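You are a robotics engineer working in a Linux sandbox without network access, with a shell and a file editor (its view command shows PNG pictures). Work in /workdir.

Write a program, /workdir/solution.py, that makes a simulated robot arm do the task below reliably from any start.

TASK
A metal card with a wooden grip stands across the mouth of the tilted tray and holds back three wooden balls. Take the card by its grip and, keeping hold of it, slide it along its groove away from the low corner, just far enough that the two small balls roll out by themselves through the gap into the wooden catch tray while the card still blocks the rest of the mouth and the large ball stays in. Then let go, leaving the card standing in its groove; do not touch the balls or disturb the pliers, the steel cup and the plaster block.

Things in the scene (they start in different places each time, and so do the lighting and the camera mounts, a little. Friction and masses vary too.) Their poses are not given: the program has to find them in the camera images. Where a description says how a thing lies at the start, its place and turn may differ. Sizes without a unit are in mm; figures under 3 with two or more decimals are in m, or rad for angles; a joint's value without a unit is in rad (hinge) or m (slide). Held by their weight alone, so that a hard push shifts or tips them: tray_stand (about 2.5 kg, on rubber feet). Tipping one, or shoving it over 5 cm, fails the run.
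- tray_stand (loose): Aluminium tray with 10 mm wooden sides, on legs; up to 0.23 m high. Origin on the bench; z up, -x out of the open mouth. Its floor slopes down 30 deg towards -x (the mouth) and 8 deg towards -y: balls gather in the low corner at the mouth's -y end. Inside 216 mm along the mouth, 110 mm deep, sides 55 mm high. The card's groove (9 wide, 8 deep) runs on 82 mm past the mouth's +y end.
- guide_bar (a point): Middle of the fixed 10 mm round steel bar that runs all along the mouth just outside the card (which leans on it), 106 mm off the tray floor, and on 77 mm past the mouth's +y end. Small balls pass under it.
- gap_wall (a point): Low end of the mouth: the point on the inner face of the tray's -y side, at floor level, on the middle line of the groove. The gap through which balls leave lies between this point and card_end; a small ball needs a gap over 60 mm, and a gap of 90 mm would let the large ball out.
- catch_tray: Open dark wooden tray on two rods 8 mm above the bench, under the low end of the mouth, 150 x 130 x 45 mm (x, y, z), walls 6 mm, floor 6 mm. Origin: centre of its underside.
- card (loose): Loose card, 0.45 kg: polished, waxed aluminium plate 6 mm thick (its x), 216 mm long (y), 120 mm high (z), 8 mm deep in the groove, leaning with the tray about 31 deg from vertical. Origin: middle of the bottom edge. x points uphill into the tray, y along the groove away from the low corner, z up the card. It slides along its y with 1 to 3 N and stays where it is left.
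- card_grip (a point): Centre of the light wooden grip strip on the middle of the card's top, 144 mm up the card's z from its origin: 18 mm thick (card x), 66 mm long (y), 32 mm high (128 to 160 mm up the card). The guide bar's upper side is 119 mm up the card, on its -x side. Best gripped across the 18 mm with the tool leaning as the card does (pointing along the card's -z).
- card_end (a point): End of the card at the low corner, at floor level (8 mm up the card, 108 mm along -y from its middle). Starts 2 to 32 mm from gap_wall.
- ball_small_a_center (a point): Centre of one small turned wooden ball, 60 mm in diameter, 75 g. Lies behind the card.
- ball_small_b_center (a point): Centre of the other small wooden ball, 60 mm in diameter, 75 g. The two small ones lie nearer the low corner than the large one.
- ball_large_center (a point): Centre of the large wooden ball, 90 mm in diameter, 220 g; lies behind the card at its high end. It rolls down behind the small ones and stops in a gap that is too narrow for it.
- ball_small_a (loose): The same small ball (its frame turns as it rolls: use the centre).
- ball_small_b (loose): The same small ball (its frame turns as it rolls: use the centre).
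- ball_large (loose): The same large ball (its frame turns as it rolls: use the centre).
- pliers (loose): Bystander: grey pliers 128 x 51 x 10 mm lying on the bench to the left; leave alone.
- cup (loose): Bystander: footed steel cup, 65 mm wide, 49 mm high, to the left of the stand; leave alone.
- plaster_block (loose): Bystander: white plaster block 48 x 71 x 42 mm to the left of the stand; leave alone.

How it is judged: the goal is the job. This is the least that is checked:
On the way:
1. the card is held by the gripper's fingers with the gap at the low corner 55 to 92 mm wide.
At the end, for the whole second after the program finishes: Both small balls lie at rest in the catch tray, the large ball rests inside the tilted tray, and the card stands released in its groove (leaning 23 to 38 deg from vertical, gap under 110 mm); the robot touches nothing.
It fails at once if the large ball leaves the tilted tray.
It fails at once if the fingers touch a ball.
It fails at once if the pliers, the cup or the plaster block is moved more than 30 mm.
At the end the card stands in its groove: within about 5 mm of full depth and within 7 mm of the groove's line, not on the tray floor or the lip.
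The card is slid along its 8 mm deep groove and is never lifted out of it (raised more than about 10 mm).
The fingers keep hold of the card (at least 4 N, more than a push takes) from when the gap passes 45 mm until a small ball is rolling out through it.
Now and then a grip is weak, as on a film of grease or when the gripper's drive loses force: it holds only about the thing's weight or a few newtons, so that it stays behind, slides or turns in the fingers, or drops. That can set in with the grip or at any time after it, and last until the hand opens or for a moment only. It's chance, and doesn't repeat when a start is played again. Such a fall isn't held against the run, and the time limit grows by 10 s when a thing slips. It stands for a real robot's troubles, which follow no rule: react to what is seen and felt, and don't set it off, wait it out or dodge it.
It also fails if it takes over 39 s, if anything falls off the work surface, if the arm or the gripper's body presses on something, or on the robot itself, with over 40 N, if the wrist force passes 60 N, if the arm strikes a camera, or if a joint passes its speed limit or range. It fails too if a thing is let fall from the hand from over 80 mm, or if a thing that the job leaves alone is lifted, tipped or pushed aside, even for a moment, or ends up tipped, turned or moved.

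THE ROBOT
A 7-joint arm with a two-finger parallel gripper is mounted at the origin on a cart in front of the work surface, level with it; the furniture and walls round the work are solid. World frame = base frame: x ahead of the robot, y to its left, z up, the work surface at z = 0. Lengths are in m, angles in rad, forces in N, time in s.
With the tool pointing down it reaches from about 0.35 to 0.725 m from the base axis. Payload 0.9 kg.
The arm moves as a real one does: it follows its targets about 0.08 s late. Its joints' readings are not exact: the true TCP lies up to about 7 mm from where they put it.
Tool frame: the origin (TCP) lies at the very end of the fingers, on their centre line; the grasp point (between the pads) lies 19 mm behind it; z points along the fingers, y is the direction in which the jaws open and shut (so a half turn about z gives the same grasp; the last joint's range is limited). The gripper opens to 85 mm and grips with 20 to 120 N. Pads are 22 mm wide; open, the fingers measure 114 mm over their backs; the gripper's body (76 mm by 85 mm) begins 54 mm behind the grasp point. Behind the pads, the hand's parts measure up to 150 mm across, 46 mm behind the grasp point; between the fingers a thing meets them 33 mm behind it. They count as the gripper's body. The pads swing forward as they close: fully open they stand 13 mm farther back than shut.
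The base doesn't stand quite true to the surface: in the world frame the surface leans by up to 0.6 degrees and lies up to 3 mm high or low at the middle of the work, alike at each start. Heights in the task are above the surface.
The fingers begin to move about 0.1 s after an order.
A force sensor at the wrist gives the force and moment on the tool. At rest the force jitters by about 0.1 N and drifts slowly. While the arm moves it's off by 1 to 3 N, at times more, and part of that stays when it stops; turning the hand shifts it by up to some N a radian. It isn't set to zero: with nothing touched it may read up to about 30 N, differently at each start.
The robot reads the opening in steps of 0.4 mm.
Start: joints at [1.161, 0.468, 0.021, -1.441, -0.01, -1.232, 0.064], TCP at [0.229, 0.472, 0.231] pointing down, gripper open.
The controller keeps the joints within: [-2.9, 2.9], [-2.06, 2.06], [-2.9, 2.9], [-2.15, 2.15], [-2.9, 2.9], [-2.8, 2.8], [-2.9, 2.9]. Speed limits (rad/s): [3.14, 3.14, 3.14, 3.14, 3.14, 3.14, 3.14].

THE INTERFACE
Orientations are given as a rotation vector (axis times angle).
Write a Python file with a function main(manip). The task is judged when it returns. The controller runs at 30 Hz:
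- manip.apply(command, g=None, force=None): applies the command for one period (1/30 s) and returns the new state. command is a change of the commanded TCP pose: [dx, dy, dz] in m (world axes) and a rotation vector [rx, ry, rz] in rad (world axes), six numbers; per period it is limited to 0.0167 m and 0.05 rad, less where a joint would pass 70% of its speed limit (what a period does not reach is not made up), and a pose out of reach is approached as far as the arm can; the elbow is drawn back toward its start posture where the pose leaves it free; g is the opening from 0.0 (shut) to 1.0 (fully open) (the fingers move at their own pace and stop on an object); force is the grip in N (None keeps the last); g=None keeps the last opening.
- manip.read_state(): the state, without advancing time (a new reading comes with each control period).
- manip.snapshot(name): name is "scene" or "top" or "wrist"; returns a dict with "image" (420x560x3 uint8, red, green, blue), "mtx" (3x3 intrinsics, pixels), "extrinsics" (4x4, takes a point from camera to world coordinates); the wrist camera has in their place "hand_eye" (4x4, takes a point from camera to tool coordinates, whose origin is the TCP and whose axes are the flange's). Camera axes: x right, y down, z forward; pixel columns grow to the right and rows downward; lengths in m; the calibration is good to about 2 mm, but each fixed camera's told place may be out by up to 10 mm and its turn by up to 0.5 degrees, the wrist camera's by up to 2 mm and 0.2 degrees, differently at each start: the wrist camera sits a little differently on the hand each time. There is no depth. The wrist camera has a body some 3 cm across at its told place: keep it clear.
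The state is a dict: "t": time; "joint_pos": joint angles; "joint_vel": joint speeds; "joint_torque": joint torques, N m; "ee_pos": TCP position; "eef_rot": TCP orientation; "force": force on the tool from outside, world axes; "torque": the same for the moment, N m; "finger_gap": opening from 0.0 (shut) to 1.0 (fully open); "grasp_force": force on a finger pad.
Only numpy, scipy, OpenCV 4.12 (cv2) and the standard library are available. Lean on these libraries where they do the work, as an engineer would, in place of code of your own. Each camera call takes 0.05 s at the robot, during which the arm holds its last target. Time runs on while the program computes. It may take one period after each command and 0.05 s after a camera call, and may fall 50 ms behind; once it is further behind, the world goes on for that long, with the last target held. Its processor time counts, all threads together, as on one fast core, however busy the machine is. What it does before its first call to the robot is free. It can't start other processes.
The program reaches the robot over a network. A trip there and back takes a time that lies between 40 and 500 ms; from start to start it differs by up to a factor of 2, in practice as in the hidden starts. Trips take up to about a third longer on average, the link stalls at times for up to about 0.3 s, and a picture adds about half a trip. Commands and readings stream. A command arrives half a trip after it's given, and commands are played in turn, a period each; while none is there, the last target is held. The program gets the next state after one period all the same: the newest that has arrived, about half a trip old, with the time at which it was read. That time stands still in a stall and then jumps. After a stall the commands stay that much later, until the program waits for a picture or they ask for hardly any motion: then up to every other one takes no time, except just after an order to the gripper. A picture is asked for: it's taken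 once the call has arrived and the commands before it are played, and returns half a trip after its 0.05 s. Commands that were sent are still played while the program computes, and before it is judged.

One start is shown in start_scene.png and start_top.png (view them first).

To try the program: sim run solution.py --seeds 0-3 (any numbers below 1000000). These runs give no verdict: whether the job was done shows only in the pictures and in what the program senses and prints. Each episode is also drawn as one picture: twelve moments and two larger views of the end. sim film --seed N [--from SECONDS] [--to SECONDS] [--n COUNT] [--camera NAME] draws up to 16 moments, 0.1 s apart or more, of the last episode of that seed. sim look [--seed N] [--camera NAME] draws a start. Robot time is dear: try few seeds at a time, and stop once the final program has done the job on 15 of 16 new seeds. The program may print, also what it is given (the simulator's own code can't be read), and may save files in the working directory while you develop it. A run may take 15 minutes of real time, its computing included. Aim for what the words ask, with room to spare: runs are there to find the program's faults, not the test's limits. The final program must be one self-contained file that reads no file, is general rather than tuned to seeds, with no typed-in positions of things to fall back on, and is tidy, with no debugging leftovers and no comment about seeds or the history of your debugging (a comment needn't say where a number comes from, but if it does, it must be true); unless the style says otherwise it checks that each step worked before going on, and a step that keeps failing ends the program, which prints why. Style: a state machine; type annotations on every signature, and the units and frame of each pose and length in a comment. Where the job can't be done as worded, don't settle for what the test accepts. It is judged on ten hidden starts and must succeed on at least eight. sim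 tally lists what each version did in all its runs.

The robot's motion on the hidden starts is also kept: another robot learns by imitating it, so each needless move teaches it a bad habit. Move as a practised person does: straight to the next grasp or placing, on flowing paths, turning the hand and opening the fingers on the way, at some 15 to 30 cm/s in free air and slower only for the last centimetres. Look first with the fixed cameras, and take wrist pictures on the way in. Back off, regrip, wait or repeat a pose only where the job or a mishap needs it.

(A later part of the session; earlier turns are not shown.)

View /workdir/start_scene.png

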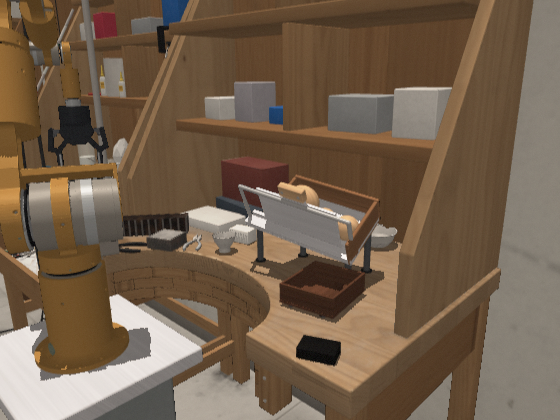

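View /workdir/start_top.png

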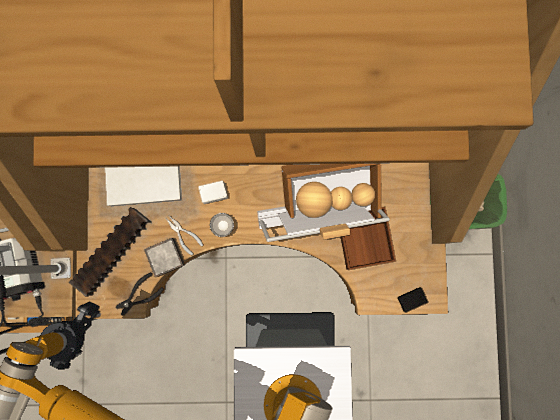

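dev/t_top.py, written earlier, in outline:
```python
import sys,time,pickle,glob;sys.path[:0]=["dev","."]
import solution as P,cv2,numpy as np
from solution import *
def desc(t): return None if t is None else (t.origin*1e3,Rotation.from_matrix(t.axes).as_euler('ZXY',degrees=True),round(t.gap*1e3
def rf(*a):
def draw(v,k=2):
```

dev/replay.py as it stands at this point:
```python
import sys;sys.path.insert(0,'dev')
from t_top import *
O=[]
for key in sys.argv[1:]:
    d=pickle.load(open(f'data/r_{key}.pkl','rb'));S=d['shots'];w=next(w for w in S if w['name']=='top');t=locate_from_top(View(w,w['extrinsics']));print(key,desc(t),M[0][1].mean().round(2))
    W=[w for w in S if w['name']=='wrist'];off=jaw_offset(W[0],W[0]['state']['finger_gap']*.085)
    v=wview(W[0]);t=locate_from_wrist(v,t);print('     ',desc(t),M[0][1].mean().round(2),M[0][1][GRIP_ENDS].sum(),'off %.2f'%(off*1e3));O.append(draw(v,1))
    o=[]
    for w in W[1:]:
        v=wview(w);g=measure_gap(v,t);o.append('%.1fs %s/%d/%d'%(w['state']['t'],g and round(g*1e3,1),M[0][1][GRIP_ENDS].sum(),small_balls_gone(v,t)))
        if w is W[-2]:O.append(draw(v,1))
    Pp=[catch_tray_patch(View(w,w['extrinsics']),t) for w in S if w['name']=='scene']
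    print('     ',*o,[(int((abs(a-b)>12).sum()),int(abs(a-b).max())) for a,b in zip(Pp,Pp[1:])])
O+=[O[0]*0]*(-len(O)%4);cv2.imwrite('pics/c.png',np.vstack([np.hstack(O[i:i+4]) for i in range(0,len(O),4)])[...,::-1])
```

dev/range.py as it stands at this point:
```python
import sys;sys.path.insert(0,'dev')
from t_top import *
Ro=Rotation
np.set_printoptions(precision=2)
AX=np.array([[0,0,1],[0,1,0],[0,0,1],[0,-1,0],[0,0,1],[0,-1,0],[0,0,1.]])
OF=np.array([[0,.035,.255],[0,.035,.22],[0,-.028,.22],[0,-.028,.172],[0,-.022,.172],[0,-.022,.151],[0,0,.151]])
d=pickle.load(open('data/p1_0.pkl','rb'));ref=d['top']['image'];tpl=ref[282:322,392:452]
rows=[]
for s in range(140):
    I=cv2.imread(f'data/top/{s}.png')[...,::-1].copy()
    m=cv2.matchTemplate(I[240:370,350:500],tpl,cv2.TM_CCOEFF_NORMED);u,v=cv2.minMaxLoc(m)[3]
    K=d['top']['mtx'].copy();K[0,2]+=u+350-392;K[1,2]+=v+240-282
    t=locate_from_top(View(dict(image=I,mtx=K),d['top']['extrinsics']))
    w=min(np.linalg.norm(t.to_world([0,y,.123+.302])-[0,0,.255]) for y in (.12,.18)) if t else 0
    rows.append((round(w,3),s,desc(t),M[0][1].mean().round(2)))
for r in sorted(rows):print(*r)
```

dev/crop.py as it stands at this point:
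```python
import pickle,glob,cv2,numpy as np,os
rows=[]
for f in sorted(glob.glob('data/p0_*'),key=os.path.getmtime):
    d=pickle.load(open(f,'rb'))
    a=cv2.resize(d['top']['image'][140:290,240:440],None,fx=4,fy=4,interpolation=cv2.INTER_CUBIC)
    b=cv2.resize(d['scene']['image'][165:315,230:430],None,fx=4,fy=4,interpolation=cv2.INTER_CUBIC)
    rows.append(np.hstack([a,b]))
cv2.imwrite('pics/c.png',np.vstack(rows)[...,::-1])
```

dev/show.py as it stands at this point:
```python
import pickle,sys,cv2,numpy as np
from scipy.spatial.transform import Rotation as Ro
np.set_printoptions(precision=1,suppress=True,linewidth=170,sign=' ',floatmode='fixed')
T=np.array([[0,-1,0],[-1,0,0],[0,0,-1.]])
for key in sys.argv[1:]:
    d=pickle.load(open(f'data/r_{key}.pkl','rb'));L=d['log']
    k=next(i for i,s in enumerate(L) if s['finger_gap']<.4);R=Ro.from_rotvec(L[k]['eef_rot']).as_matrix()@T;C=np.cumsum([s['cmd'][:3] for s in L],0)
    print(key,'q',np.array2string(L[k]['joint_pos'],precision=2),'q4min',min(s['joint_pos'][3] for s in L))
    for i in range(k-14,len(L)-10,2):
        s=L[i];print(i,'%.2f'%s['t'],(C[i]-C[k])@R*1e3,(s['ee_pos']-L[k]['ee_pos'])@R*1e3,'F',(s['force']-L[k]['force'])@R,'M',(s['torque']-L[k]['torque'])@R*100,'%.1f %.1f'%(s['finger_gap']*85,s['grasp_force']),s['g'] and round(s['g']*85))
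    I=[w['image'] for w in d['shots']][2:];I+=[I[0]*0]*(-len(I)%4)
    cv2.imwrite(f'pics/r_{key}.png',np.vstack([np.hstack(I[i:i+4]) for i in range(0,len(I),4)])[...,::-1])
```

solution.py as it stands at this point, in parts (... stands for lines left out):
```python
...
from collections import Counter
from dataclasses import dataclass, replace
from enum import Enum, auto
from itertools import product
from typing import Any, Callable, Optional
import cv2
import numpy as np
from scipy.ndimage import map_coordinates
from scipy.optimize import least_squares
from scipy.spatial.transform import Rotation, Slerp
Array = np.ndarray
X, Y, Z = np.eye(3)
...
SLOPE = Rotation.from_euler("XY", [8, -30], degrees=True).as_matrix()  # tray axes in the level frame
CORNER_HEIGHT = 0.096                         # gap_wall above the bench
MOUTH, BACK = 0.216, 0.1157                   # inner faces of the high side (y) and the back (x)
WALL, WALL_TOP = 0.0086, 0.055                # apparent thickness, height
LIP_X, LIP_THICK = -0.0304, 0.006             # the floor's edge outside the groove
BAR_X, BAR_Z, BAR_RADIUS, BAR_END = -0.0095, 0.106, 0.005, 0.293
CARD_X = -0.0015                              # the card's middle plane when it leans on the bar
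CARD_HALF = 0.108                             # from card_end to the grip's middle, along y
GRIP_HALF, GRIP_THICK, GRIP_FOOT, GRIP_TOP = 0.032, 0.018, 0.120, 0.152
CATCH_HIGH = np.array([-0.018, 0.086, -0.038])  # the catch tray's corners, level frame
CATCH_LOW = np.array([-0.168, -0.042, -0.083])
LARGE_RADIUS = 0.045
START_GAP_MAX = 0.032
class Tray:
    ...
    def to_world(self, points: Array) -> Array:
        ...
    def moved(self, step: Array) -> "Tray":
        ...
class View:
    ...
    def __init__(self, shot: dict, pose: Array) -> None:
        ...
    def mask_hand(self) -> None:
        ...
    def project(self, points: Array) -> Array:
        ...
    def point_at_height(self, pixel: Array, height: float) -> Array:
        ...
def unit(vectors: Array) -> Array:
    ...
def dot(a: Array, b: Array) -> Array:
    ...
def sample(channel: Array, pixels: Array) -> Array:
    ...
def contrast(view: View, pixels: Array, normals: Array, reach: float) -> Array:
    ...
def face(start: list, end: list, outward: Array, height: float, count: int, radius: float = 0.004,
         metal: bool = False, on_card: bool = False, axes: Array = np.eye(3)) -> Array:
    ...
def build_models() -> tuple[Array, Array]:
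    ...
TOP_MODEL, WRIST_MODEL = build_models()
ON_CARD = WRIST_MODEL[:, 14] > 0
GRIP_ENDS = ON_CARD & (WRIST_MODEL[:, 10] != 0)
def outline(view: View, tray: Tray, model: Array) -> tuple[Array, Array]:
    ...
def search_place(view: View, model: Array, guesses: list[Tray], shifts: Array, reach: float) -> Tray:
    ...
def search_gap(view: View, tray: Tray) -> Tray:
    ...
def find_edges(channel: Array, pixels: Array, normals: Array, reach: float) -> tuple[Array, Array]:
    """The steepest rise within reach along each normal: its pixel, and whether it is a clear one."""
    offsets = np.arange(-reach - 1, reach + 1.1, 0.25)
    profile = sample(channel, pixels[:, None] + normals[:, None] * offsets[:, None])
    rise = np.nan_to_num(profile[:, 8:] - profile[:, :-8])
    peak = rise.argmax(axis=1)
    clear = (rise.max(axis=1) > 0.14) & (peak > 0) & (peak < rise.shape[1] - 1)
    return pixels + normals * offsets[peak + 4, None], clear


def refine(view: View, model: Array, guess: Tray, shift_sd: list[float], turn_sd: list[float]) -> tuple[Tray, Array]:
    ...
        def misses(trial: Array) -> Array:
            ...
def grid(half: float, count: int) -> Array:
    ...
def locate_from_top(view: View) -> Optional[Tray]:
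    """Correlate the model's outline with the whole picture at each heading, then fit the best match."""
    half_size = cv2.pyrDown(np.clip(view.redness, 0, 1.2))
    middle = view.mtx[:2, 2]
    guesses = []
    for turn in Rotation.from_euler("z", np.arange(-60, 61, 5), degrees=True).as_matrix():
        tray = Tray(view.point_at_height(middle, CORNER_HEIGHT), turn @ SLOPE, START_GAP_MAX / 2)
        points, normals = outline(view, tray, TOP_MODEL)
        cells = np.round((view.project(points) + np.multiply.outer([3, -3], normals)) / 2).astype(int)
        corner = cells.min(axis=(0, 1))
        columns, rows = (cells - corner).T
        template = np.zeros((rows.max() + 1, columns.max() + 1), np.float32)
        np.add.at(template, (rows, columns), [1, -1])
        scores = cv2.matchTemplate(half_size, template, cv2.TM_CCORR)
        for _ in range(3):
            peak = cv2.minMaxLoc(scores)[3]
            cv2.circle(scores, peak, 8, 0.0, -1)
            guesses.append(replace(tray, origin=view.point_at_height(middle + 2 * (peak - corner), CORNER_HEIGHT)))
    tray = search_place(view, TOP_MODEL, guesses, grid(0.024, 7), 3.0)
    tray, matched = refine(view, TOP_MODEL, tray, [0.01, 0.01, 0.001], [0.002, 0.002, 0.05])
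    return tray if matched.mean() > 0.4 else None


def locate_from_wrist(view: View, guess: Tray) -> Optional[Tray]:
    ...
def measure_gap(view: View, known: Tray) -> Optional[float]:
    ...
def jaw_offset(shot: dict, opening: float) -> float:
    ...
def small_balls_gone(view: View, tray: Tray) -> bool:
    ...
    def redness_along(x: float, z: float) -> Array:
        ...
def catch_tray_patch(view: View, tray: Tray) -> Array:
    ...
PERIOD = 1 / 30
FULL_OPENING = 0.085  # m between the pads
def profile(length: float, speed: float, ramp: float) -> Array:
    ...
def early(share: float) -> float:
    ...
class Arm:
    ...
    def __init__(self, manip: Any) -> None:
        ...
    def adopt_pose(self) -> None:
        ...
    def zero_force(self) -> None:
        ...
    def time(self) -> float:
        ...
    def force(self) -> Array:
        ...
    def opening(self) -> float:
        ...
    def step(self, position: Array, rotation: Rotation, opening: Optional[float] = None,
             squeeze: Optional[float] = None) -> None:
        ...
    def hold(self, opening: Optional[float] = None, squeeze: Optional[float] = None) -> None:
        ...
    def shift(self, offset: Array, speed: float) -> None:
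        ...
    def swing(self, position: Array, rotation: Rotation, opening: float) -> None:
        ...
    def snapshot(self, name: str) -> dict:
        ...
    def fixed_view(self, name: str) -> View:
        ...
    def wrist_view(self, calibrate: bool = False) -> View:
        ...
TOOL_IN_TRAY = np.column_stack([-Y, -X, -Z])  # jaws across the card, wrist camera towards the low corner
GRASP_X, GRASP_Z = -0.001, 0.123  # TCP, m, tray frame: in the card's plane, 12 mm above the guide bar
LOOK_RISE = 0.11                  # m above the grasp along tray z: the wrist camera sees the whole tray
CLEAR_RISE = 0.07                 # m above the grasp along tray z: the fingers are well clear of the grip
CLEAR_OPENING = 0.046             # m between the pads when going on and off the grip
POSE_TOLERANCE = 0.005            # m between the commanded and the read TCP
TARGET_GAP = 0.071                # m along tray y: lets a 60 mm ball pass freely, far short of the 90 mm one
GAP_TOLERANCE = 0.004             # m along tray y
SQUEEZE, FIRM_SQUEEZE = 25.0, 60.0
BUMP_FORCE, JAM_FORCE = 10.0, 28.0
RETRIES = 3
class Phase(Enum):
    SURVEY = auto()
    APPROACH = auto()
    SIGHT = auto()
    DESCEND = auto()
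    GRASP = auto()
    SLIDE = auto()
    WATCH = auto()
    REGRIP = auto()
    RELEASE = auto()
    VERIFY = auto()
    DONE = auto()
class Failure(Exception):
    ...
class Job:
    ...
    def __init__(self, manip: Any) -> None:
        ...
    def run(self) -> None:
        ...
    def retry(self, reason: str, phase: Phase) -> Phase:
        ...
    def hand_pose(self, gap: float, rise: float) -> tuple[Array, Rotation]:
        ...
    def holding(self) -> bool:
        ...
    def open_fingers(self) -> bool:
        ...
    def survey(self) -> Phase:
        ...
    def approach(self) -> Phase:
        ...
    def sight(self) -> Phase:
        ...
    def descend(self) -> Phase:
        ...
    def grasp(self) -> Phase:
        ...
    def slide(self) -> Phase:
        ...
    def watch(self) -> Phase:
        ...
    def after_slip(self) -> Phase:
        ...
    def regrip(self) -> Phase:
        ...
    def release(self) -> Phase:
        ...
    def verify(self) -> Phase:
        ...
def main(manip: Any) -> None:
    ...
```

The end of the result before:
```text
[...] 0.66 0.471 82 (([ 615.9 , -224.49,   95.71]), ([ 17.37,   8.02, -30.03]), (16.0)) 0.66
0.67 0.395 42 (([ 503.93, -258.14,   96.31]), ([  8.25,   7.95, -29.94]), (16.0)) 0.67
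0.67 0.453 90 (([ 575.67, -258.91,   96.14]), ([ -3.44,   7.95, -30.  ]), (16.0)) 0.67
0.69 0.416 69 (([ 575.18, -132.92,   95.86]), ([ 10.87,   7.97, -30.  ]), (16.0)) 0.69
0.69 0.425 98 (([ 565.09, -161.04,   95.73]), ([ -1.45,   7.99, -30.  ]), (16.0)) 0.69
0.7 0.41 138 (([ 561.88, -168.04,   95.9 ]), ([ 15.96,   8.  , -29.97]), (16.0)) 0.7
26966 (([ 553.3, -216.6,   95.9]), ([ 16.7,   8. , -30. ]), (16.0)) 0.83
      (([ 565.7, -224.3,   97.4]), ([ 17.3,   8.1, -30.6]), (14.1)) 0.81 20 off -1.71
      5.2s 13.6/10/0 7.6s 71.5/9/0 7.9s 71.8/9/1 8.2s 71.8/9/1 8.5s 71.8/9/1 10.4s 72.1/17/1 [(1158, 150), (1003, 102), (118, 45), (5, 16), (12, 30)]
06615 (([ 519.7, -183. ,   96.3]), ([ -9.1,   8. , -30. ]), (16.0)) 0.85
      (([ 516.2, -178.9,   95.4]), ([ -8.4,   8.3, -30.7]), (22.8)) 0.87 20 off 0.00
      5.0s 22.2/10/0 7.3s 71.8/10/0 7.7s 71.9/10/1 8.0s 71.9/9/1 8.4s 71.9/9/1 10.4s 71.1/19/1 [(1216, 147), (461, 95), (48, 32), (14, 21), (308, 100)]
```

```bash
cd /workdir; python3 - <<'E'
import sys;sys.path.insert(0,'dev')
from t_top import *
d=pickle.load(open('data/p1_0.pkl','rb'))
I=cv2.imread(f'data/top/71.png');v=View(dict(d['top'],image=I[...,::-1].copy()),d['top']['extrinsics']);t0=time.process_time();print(desc(locate_from_top(v)),time.process_time()-t0)
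cv2.imwrite('pics/c.png',np.hstack([draw(v,1)[...,::-1],np.repeat(np.clip(v.redness*120+20,0,255).astype(np.uint8)[...,None],3,2)]))
E
```

View /workdir/pics/c.png

```text
(array([ 531.5, -227.1,   95.9]), array([  6.7,   8. , -30. ]), np.float64(16.0)) 0.13943896899999997
```

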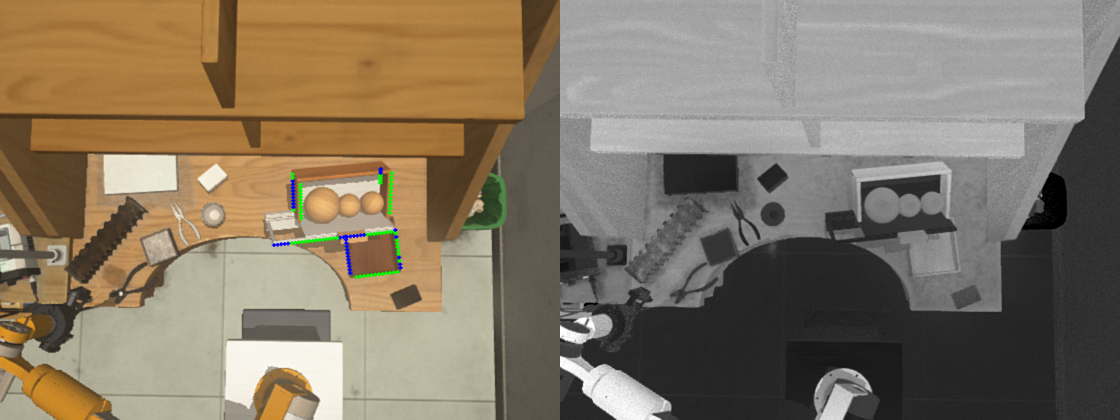

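```bash
cd /workdir; sed -i 's/rise.max(axis=1) > 0.14/rise.max(axis=1) > 0.1/; s/return tray if matched.mean() > 0.4 else None/return tray if matched.mean() > 0.35 else None/' solution.py
cat solution.py dev/rec.py > dev/run.py; sim run dev/run.py --seeds 18,54,71
```

```text
seed 18: ran (10.55 s, 0.13 s of it while the program computed)
  peaks (forces smoothed over 0.04 s; joint_speed as a share of its limit): {'wrist_N': 18.4, 'joint_speed': 0.3}
  printed:
    rec 96776
    3.8 s: card found, gap 5 mm
    9.2 s: done, small balls out, card released at gap 71 mm
seed 54: ran (9.91 s, 0.05 s of it while the program computed)
  peaks (forces smoothed over 0.04 s; joint_speed as a share of its limit): {'wrist_N': 18.58, 'joint_speed': 0.26}
  printed:
    rec 46053
    3.5 s: card found, gap 21 mm
    8.6 s: done, small balls out, card released at gap 71 mm
seed 71: ran (10.48 s, 0.06 s of it while the program computed)
  peaks (forces smoothed over 0.04 s; joint_speed as a share of its limit): {'wrist_N': 4.98, 'joint_speed': 0.16}
  printed:
    rec 81553
    3.8 s: card found, gap 3 mm
    9.1 s: done, small balls out, card released at gap 70 mm
seed 18 drawn, picture: /workdir/pics/film_9_18.png
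seed 54 drawn, picture: /workdir/pics/film_9_54.png
seed 71 drawn, picture: /workdir/pics/film_9_71.png
3 run
```

```bash
cd /workdir; sed -i "s/range(k-14,len(L)-10,2)/range(k-6,len(L),3)/; s/(s\['ee_pos'\]-L\[k\]\['ee_pos'\])@R/(s['ee_pos']-L[0]['ee_pos']-C[k])@R/; s/for w in d\['shots'\]\]\[2:\]/for w in d['shots']][1:]/" dev/show.py; python3 dev/show.py 96776 46053 81553; python3 dev/replay.py 96776 46053 81553| sed 's/array//g;s/np.float64//g'
```

View /workdir/pics/c.png

View /workdir/pics/film_9_54.png

```text
96776 q [ 0.06  0.17 -0.53 -2.04  0.72 -0.59  0.74] q4min -2.080318008977574
134 5.19 [ 0.0  0.0  0.0] [ 0.4 -0.4  1.1] F [-0.1 -0.1  0.0] M [-0.1  0.4  1.4] 45.9 0.0 0.0
137 5.31 [ 0.0  0.0  0.0] [ 0.6 -0.2  1.0] F [ 0.1 -0.1 -0.1] M [-0.1  0.8  0.6] 43.7 0.0 0.0
140 5.41 [ 0.0  0.0  0.0] [ 0.6 -0.1  0.8] F [ 0.0  0.0  0.0] M [ 0.0  0.0  0.0] 28.9 0.0 0.0
143 5.51 [ 0.0  0.0  0.0] [ 0.1 -0.0  0.6] F [-3.3  1.2 14.8] M [ 21.7  59.7  10.0] 17.3 29.1 0.0
146 5.61 [ 0.0  0.3  0.3] [ 0.2 -0.0  0.7] F [-2.4  1.4 12.2] M [ 23.6  54.0  11.4] 17.3 28.7 0.0
149 5.71 [ 0.0  2.4  0.6] [ 0.2 -0.0  0.7] F [-2.2  1.3 12.2] M [ 24.1  54.4  11.8] 17.3 28.7 0.0
152 5.81 [ 0.0  7.1  0.9] [ 0.2  0.0  0.7] F [-2.2 -1.1 14.7] M [-21.6  46.7  22.9] 17.3 29.1 0.0
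155 5.89 [  0.0  13.0   1.4] [ 0.4  0.2  0.6] F [-3.2 -7.0 15.0] M [-107.4   72.7   22.4] 17.3 29.1 0.0
158 6.01 [  0.0  19.0   1.8] [ 0.2  5.0  0.7] F [-1.7 -5.3 10.5] M [-76.9  32.0  27.5] 17.3 28.5 0.0
161 6.10 [  0.0  24.9   1.9] [  0.1  11.4   0.7] F [-1.9 -3.8  6.9] M [-63.9  17.1  24.4] 17.3 28.0 0.0
164 6.20 [  0.0  30.9   2.0] [  0.1  18.2   0.7] F [-1.2 -3.7  3.6] M [-59.0   7.2  22.9] 17.3 27.6 0.0
167 6.31 [  0.0  36.9   2.0] [  0.1  25.0   0.8] F [-1.3 -3.4  3.6] M [-55.4   0.7  22.5] 17.3 27.5 0.0
170 6.40 [  0.0  42.9   2.0] [  0.0  30.6   0.7] F [-0.9 -3.9  3.7] M [-54.2  -0.6  20.4] 17.3 27.5 0.0
173 6.51 [  0.0  48.9   2.0] [  0.0  37.2   0.8] F [-0.8 -3.4  3.6] M [-53.7  -2.2  19.5] 17.3 27.5 0.0
176 6.60 [  0.0  54.9   2.0] [  0.0  42.7   0.8] F [-0.3 -3.7  3.1] M [-48.6  -3.9  18.8] 17.3 27.5 0.0
179 6.71 [  0.0  60.6   2.0] [  0.0  49.3   0.8] F [-0.6 -3.0  3.7] M [-48.7  -5.1  19.7] 17.3 27.5 0.0
182 6.81 [  0.0  64.4   2.0] [-0.0 55.3  0.8] F [-0.4 -2.6  3.1] M [-48.6  -5.0  18.5] 17.3 27.5 0.0
185 6.91 [  0.0  65.8   2.0] [-0.1 60.8  0.8] F [-0.7 -3.0  2.6] M [-46.4  -8.8  14.2] 17.3 27.5 0.0
188 7.58 [  0.0  65.9   2.0] [-0.3 66.2  2.1] F [-1.8  0.2 -4.5] M [ 13.3  27.0   8.3] 17.3 26.6 46
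191 7.68 [  0.0  65.9   2.0] [-0.3 66.2  2.1] F [-1.6  0.5 -4.5] M [ 17.4  27.6   7.3] 17.3 26.6 46
194 7.77 [  0.0  65.9   2.0] [-0.2 66.1  2.2] F [-0.6  0.0 -0.7] M [-6.5 14.3  1.9] 21.0 0.5 46
197 7.87 [  0.0  65.9   2.3] [-0.1 65.7  2.5] F [-0.2  0.1  0.2] M [ 0.2  2.6  0.4] 35.4 0.0 None
200 7.97 [  0.0  65.9   5.9] [-0.0 65.7  2.6] F [ 0.1 -0.0 -0.1] M [-0.6  0.4  0.1] 45.9 0.0 None
203 8.07 [  0.0  65.8  16.4] [  0.1  65.5   3.1] F [-0.1  0.3 -0.5] M [ 1.2  0.6  2.4] 45.9 0.0 None
206 8.18 [  0.0  65.8  31.7] [-0.6 65.1  8.6] F [ 0.1  0.8 -0.5] M [-0.2 -0.6  1.9] 45.9 0.0 None
209 8.28 [  0.1  65.8  47.8] [-1.0 64.9 18.4] F [-0.4  0.3 -0.4] M [-1.2  0.9  1.2] 45.9 0.0 None
212 8.38 [  0.1  65.8  62.0] [-0.8 64.8 33.7] F [-0.2  0.1 -0.4] M [-0.4  0.0  1.8] 45.9 0.0 None
215 8.47 [  0.1  65.8  70.0] [-0.6 64.3 50.1] F [-0.1 -0.3 -1.1] M [ 1.8  1.6  1.2] 45.9 0.0 None
218 8.57 [  0.1  65.7  72.0] [-0.3 63.6 63.9] F [-0.1 -0.1  0.2] M [-0.2  2.4  1.6] 45.9 0.0 None
46053 q [ 0.17  0.14 -0.44 -2.07  0.61 -0.50  0.93] q4min -2.1005689825869203
131 4.81 [ 0.0  0.0  0.0] [ 0.1 -0.0  0.6] F [-0.2  0.1 -0.0] M [ 0.3 -0.6  0.2] 45.9 0.0 0.0
134 4.92 [ 0.0  0.0  0.0] [ 0.2  0.1  0.5] F [-0.3  0.2  0.1] M [ 0.3 -1.6  0.4] 44.4 0.0 0.0
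137 5.00 [ 0.0  0.0  0.0] [ 0.3  0.1  0.5] F [ 0.0  0.0  0.0] M [ 0.0  0.0  0.0] 32.9 0.0 0.0
140 5.10 [ 0.0  0.0  0.0] [ 0.1  0.1  0.5] F [-4.2  0.7  3.7] M [  4.6  40.4   2.0] 17.7 2.4 0.0
143 5.20 [ 0.0  0.1  0.2] [ 0.0  0.1  0.5] F [-3.3  1.2 11.9] M [ 16.9  70.9   7.9] 17.3 29.0 0.0
146 5.31 [ 0.0  1.4  0.4] [ 0.0  0.1  0.5] F [-3.3  1.0 11.8] M [ 16.2  70.9   8.7] 17.3 29.0 0.0
149 5.39 [ 0.0  5.1  0.7] [ 0.0  0.1  0.5] F [-3.1  1.3 11.8] M [ 16.1  71.4   8.5] 17.3 29.0 0.0
152 5.51 [  0.0  10.6   1.0] [ 0.1  0.2  0.5] F [-3.4 -5.4 19.8] M [-89.8  76.7  23.1] 17.3 30.1 0.0
155 5.61 [  0.0  16.4   1.5] [ 0.1  2.3  0.5] F [-3.1 -6.5 15.1] M [-90.2  52.6  22.1] 17.3 29.5 0.0
158 5.68 [  0.0  22.2   1.9] [ 0.2  6.7  0.6] F [-1.7 -5.3 11.9] M [-74.1  39.9  17.8] 17.3 29.0 0.0
161 5.81 [  0.0  27.9   2.1] [-0.0 15.0  0.7] F [-1.6 -4.1  6.3] M [-57.7  18.6  19.8] 17.3 28.2 0.0
164 5.91 [  0.0  33.7   2.1] [-0.1 21.5  0.7] F [-0.8 -3.8  3.0] M [-46.8   4.3  23.0] 17.3 27.8 0.0
167 6.00 [  0.0  39.5   2.1] [-0.2 27.1  0.8] F [-1.3 -3.3  2.3] M [-43.4  -0.5  21.0] 17.3 27.7 0.0
170 6.11 [  0.0  45.0   2.1] [-0.2 33.4  0.8] F [-0.9 -3.3  3.1] M [-44.1   0.0  19.8] 17.3 27.8 0.0
173 6.21 [  0.0  48.7   2.1] [-0.2 39.2  0.8] F [-0.8 -3.5  3.4] M [-45.8   0.9  20.1] 17.3 27.8 0.0
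176 6.31 [  0.0  50.0   2.1] [-0.2 44.6  0.8] F [-0.8 -3.0  3.5] M [-43.7  -2.8  14.1] 17.3 27.8 0.0
179 6.84 [  0.0  50.1   2.1] [-0.3 50.6  2.0] F [-1.7  0.2 -4.4] M [  9.3  27.1   5.4] 17.3 26.9 46
182 6.95 [  0.0  50.1   2.1] [-0.3 50.4  2.2] F [-2.0  0.2 -4.5] M [ 17.9  34.4   3.6] 17.3 26.8 46
185 7.05 [  0.0  50.1   2.1] [-0.2 50.3  2.2] F [ 0.4 -0.6 -1.5] M [-1.3 13.1 -0.5] 19.9 1.1 46
188 7.15 [  0.0  50.1   2.2] [  0.1  49.9   2.6] F [-0.6 -0.1 -0.2] M [-0.9  0.6 -1.7] 34.3 0.0 None
191 7.25 [  0.0  50.1   4.2] [  0.1  49.9   2.6] F [-0.3  0.1 -0.1] M [-1.8  0.3  0.4] 45.9 0.0 None
194 7.36 [  0.0  50.1  12.2] [  0.2  49.9   2.7] F [-0.2 -0.1 -0.4] M [ 0.5  0.2 -1.3] 45.9 0.0 None
197 7.45 [  0.0  50.1  26.4] [  0.5  49.4   4.9] F [-0.3  0.3 -0.8] M [-1.0 -2.5 -1.1] 45.9 0.0 None
200 7.53 [  0.0  50.0  42.5] [-0.5 49.3 11.1] F [-0.3  0.3 -0.6] M [-1.1 -1.5 -1.5] 45.9 0.0 None
203 7.65 [  0.0  50.0  57.8] [-0.9 49.1 27.1] F [-0.8  0.2 -1.2] M [-1.7  0.7  0.2] 45.9 0.0 None
206 7.75 [  0.0  50.0  68.2] [-0.6 49.4 43.4] F [-0.9  0.6 -0.6] M [ 4.8  0.6 -1.1] 45.9 0.0 None
209 7.83 [  0.0  50.0  71.9] [-0.4 48.0 55.3] F [-0.4 -0.3  0.1] M [-2.8 -0.0 -0.7] 45.9 0.0 None
81553 q [-0.36  0.25 -0.26 -1.92  0.74 -0.80  0.39] q4min -2.028666121722974
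141 5.14 [ 0.0  0.0  0.0] [ 0.1 -0.0  0.3] F [ 0.0 -0.3 -0.0] M [-0.7  0.4 -2.1] 45.9 0.0 0.0
144 5.23 [ 0.0  0.0  0.0] [ 0.2 -0.1 -0.2] F [ 0.0  0.1  0.1] M [-3.1  1.5 -0.5] 45.9 0.0 0.0
147 5.34 [ 0.0  0.0  0.0] [ 0.2  0.1 -0.8] F [ 0.0  0.0  0.0] M [ 0.0  0.0  0.0] 34.0 0.0 0.0
150 5.44 [ 0.0  0.0  0.0] [-0.4  0.1 -1.0] F [-3.1  0.3  1.7] M [ 0.5 45.0 -0.7] 19.1 0.9 0.0
153 5.54 [-0.0  0.1 -0.0] [-0.4  0.0 -0.8] F [-1.0 -1.0 -3.7] M [-19.2   3.7   7.3] 17.3 27.8 0.0
156 5.63 [-0.0  1.4 -0.1] [-0.3  0.2 -0.6] F [-1.2 -1.0 -4.6] M [-24.6   9.8   7.6] 17.3 27.7 0.0
159 5.74 [-0.0  5.2 -0.2] [-0.3  0.5 -0.4] F [-1.4 -1.5 -4.5] M [-31.0  19.7   5.0] 17.3 27.7 0.0
162 5.84 [-0.0 10.7 -0.3] [-0.3  1.5  0.0] F [-1.3 -1.4 -4.5] M [-38.2  17.9  12.2] 17.3 27.7 0.0
165 5.94 [-0.0 16.6 -0.4] [-0.5  4.5  0.5] F [-1.3 -2.2 -3.9] M [-50.1  17.7  20.9] 17.3 27.8 0.0
168 6.04 [-0.0 22.4 -0.5] [-0.4 10.8  0.5] F [-2.2 -1.4 -4.4] M [-41.1  26.8  17.7] 17.3 27.8 0.0
171 6.14 [-0.1 28.3 -0.5] [-0.3 17.5  0.2] F [-1.4 -1.5 -3.5] M [-40.4  32.9  14.0] 17.3 27.8 0.0
174 6.24 [-0.1 34.1 -0.6] [-0.3 23.8 -0.0] F [-2.3 -1.2 -3.6] M [-40.6  41.5   8.2] 17.3 27.8 0.0
177 6.34 [-0.1 40.0 -0.7] [-0.2 29.9 -0.2] F [-2.1 -1.2 -3.0] M [-37.9  44.9   6.0] 17.3 27.7 0.0
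180 6.44 [-0.1 45.8 -0.7] [-0.2 35.8 -0.4] F [-2.6 -1.1 -3.9] M [-34.0  48.0   4.3] 17.3 27.7 0.0
183 6.54 [-0.1 51.7 -0.8] [-0.1 41.7 -0.5] F [-2.6 -1.2 -3.6] M [-32.0  50.5   4.5] 17.3 27.7 0.0
186 6.64 [-0.1 57.5 -0.9] [-0.1 47.6 -0.5] F [-2.7 -1.5 -3.7] M [-26.4  53.1   4.5] 17.3 27.7 0.0
189 6.74 [-0.1 63.0 -0.9] [-0.1 53.5 -0.6] F [-2.9 -1.0 -3.7] M [-22.7  54.0   3.5] 17.3 27.7 0.0
192 6.83 [-0.1 66.8 -1.0] [-0.1 58.7 -0.6] F [-2.7 -1.2 -3.1] M [-25.6  58.8   2.0] 17.3 27.8 0.0
195 6.94 [-0.1 68.1 -1.0] [-0.0 64.5 -0.6] F [-2.4 -0.9 -2.7] M [-19.9  62.4  -0.4] 17.3 27.8 0.0
198 7.43 [-0.1 68.2 -1.0] [ 0.4 68.6 -0.7] F [-2.0 -0.4 -2.6] M [-2.9 34.6  2.0] 17.3 27.9 46
201 7.53 [-0.1 68.2 -1.0] [ 0.4 68.6 -0.7] F [-1.8 -0.3 -2.7] M [-4.9 34.3  2.5] 17.3 27.9 46
204 7.62 [-0.1 68.2 -1.0] [ 0.5 68.5 -0.6] F [-0.3 -0.4 -0.4] M [-3.2 14.9 -0.7] 21.0 0.7 46
207 7.73 [-0.1 68.2 -0.7] [ 0.6 68.4 -0.7] F [-0.5  0.0 -0.1] M [-3.0  2.2 -1.3] 36.9 0.0 None
210 7.83 [-0.1 68.2  2.9] [ 0.6 68.4 -0.7] F [-0.0 -0.2  0.3] M [-2.2  0.0 -1.8] 45.9 0.0 None
213 7.93 [-0.1 68.2 13.3] [ 0.5 68.2 -0.3] F [-0.1 -0.3 -0.2] M [-2.9  0.5 -0.8] 45.9 0.0 None
216 8.03 [-0.1 68.2 28.6] [-1.0 69.6  3.1] F [-1.0 -0.0 -1.2] M [-1.1 -0.0 -1.4] 45.9 0.0 None
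219 8.07 [-0.1 68.2 44.7] [-1.5 69.9  6.9] F [-1.0  0.6 -1.6] M [-1.0 -1.1 -2.1] 45.9 0.0 None
222 8.23 [-0.1 68.2 58.9] [  0.5  68.6  28.4] F [ 0.4 -0.1  0.6] M [-2.7 -0.7 -1.0] 45.9 0.0 None
225 8.32 [-0.1 68.2 67.0] [-0.0 69.3 32.3] F [ 0.1 -0.4 -0.8] M [-1.9 -0.4 -0.6] 45.9 0.0 None
228 8.43 [-0.1 68.2 68.9] [-0.5 70.0 48.3] F [-0.3  0.3  0.8] M [-3.2 -0.6 -1.9] 45.9 0.0 None
96776 (([ 469.1, -217.1,   95.8]), ([ -6.6,   8. , -30. ]), (16.0)) 0.89
      (([ 468.5, -223. ,   96.9]), ([ -6.1,   8.2, -30.6]), (5.2)) 0.84 19 off -0.21
      7.2s 70.6/10/0 7.4s 70.5/10/0 7.5s 70.8/10/1 8.8s 71.0/20/1 [(0, 3)]
46053 (([ 493.5, -189.1,   96.2]), ([ -2.7,   8. , -30. ]), (16.0)) 0.8
      (([ 489.7, -178.5,   95.3]), ([ -2.6,   8. , -30.8]), (20.9)) 0.83 20 off -1.12
      6.6s 70.5/10/0 6.8s 70.7/10/1 8.1s 71.0/20/1 [(0, 5)]
81553 (([ 496.5, -239.7,   96.1]), ([  7.2,   8. , -30. ]), (16.0)) 0.74
      (([ 508.5, -239.3,   95.9]), ([  7.8,   8. , -30.3]), (2.7)) 0.83 17 off -0.48
      7.2s 69.7/9/0 7.4s 69.8/9/1 8.8s 70.2/19/1 [(0, 4)]
```

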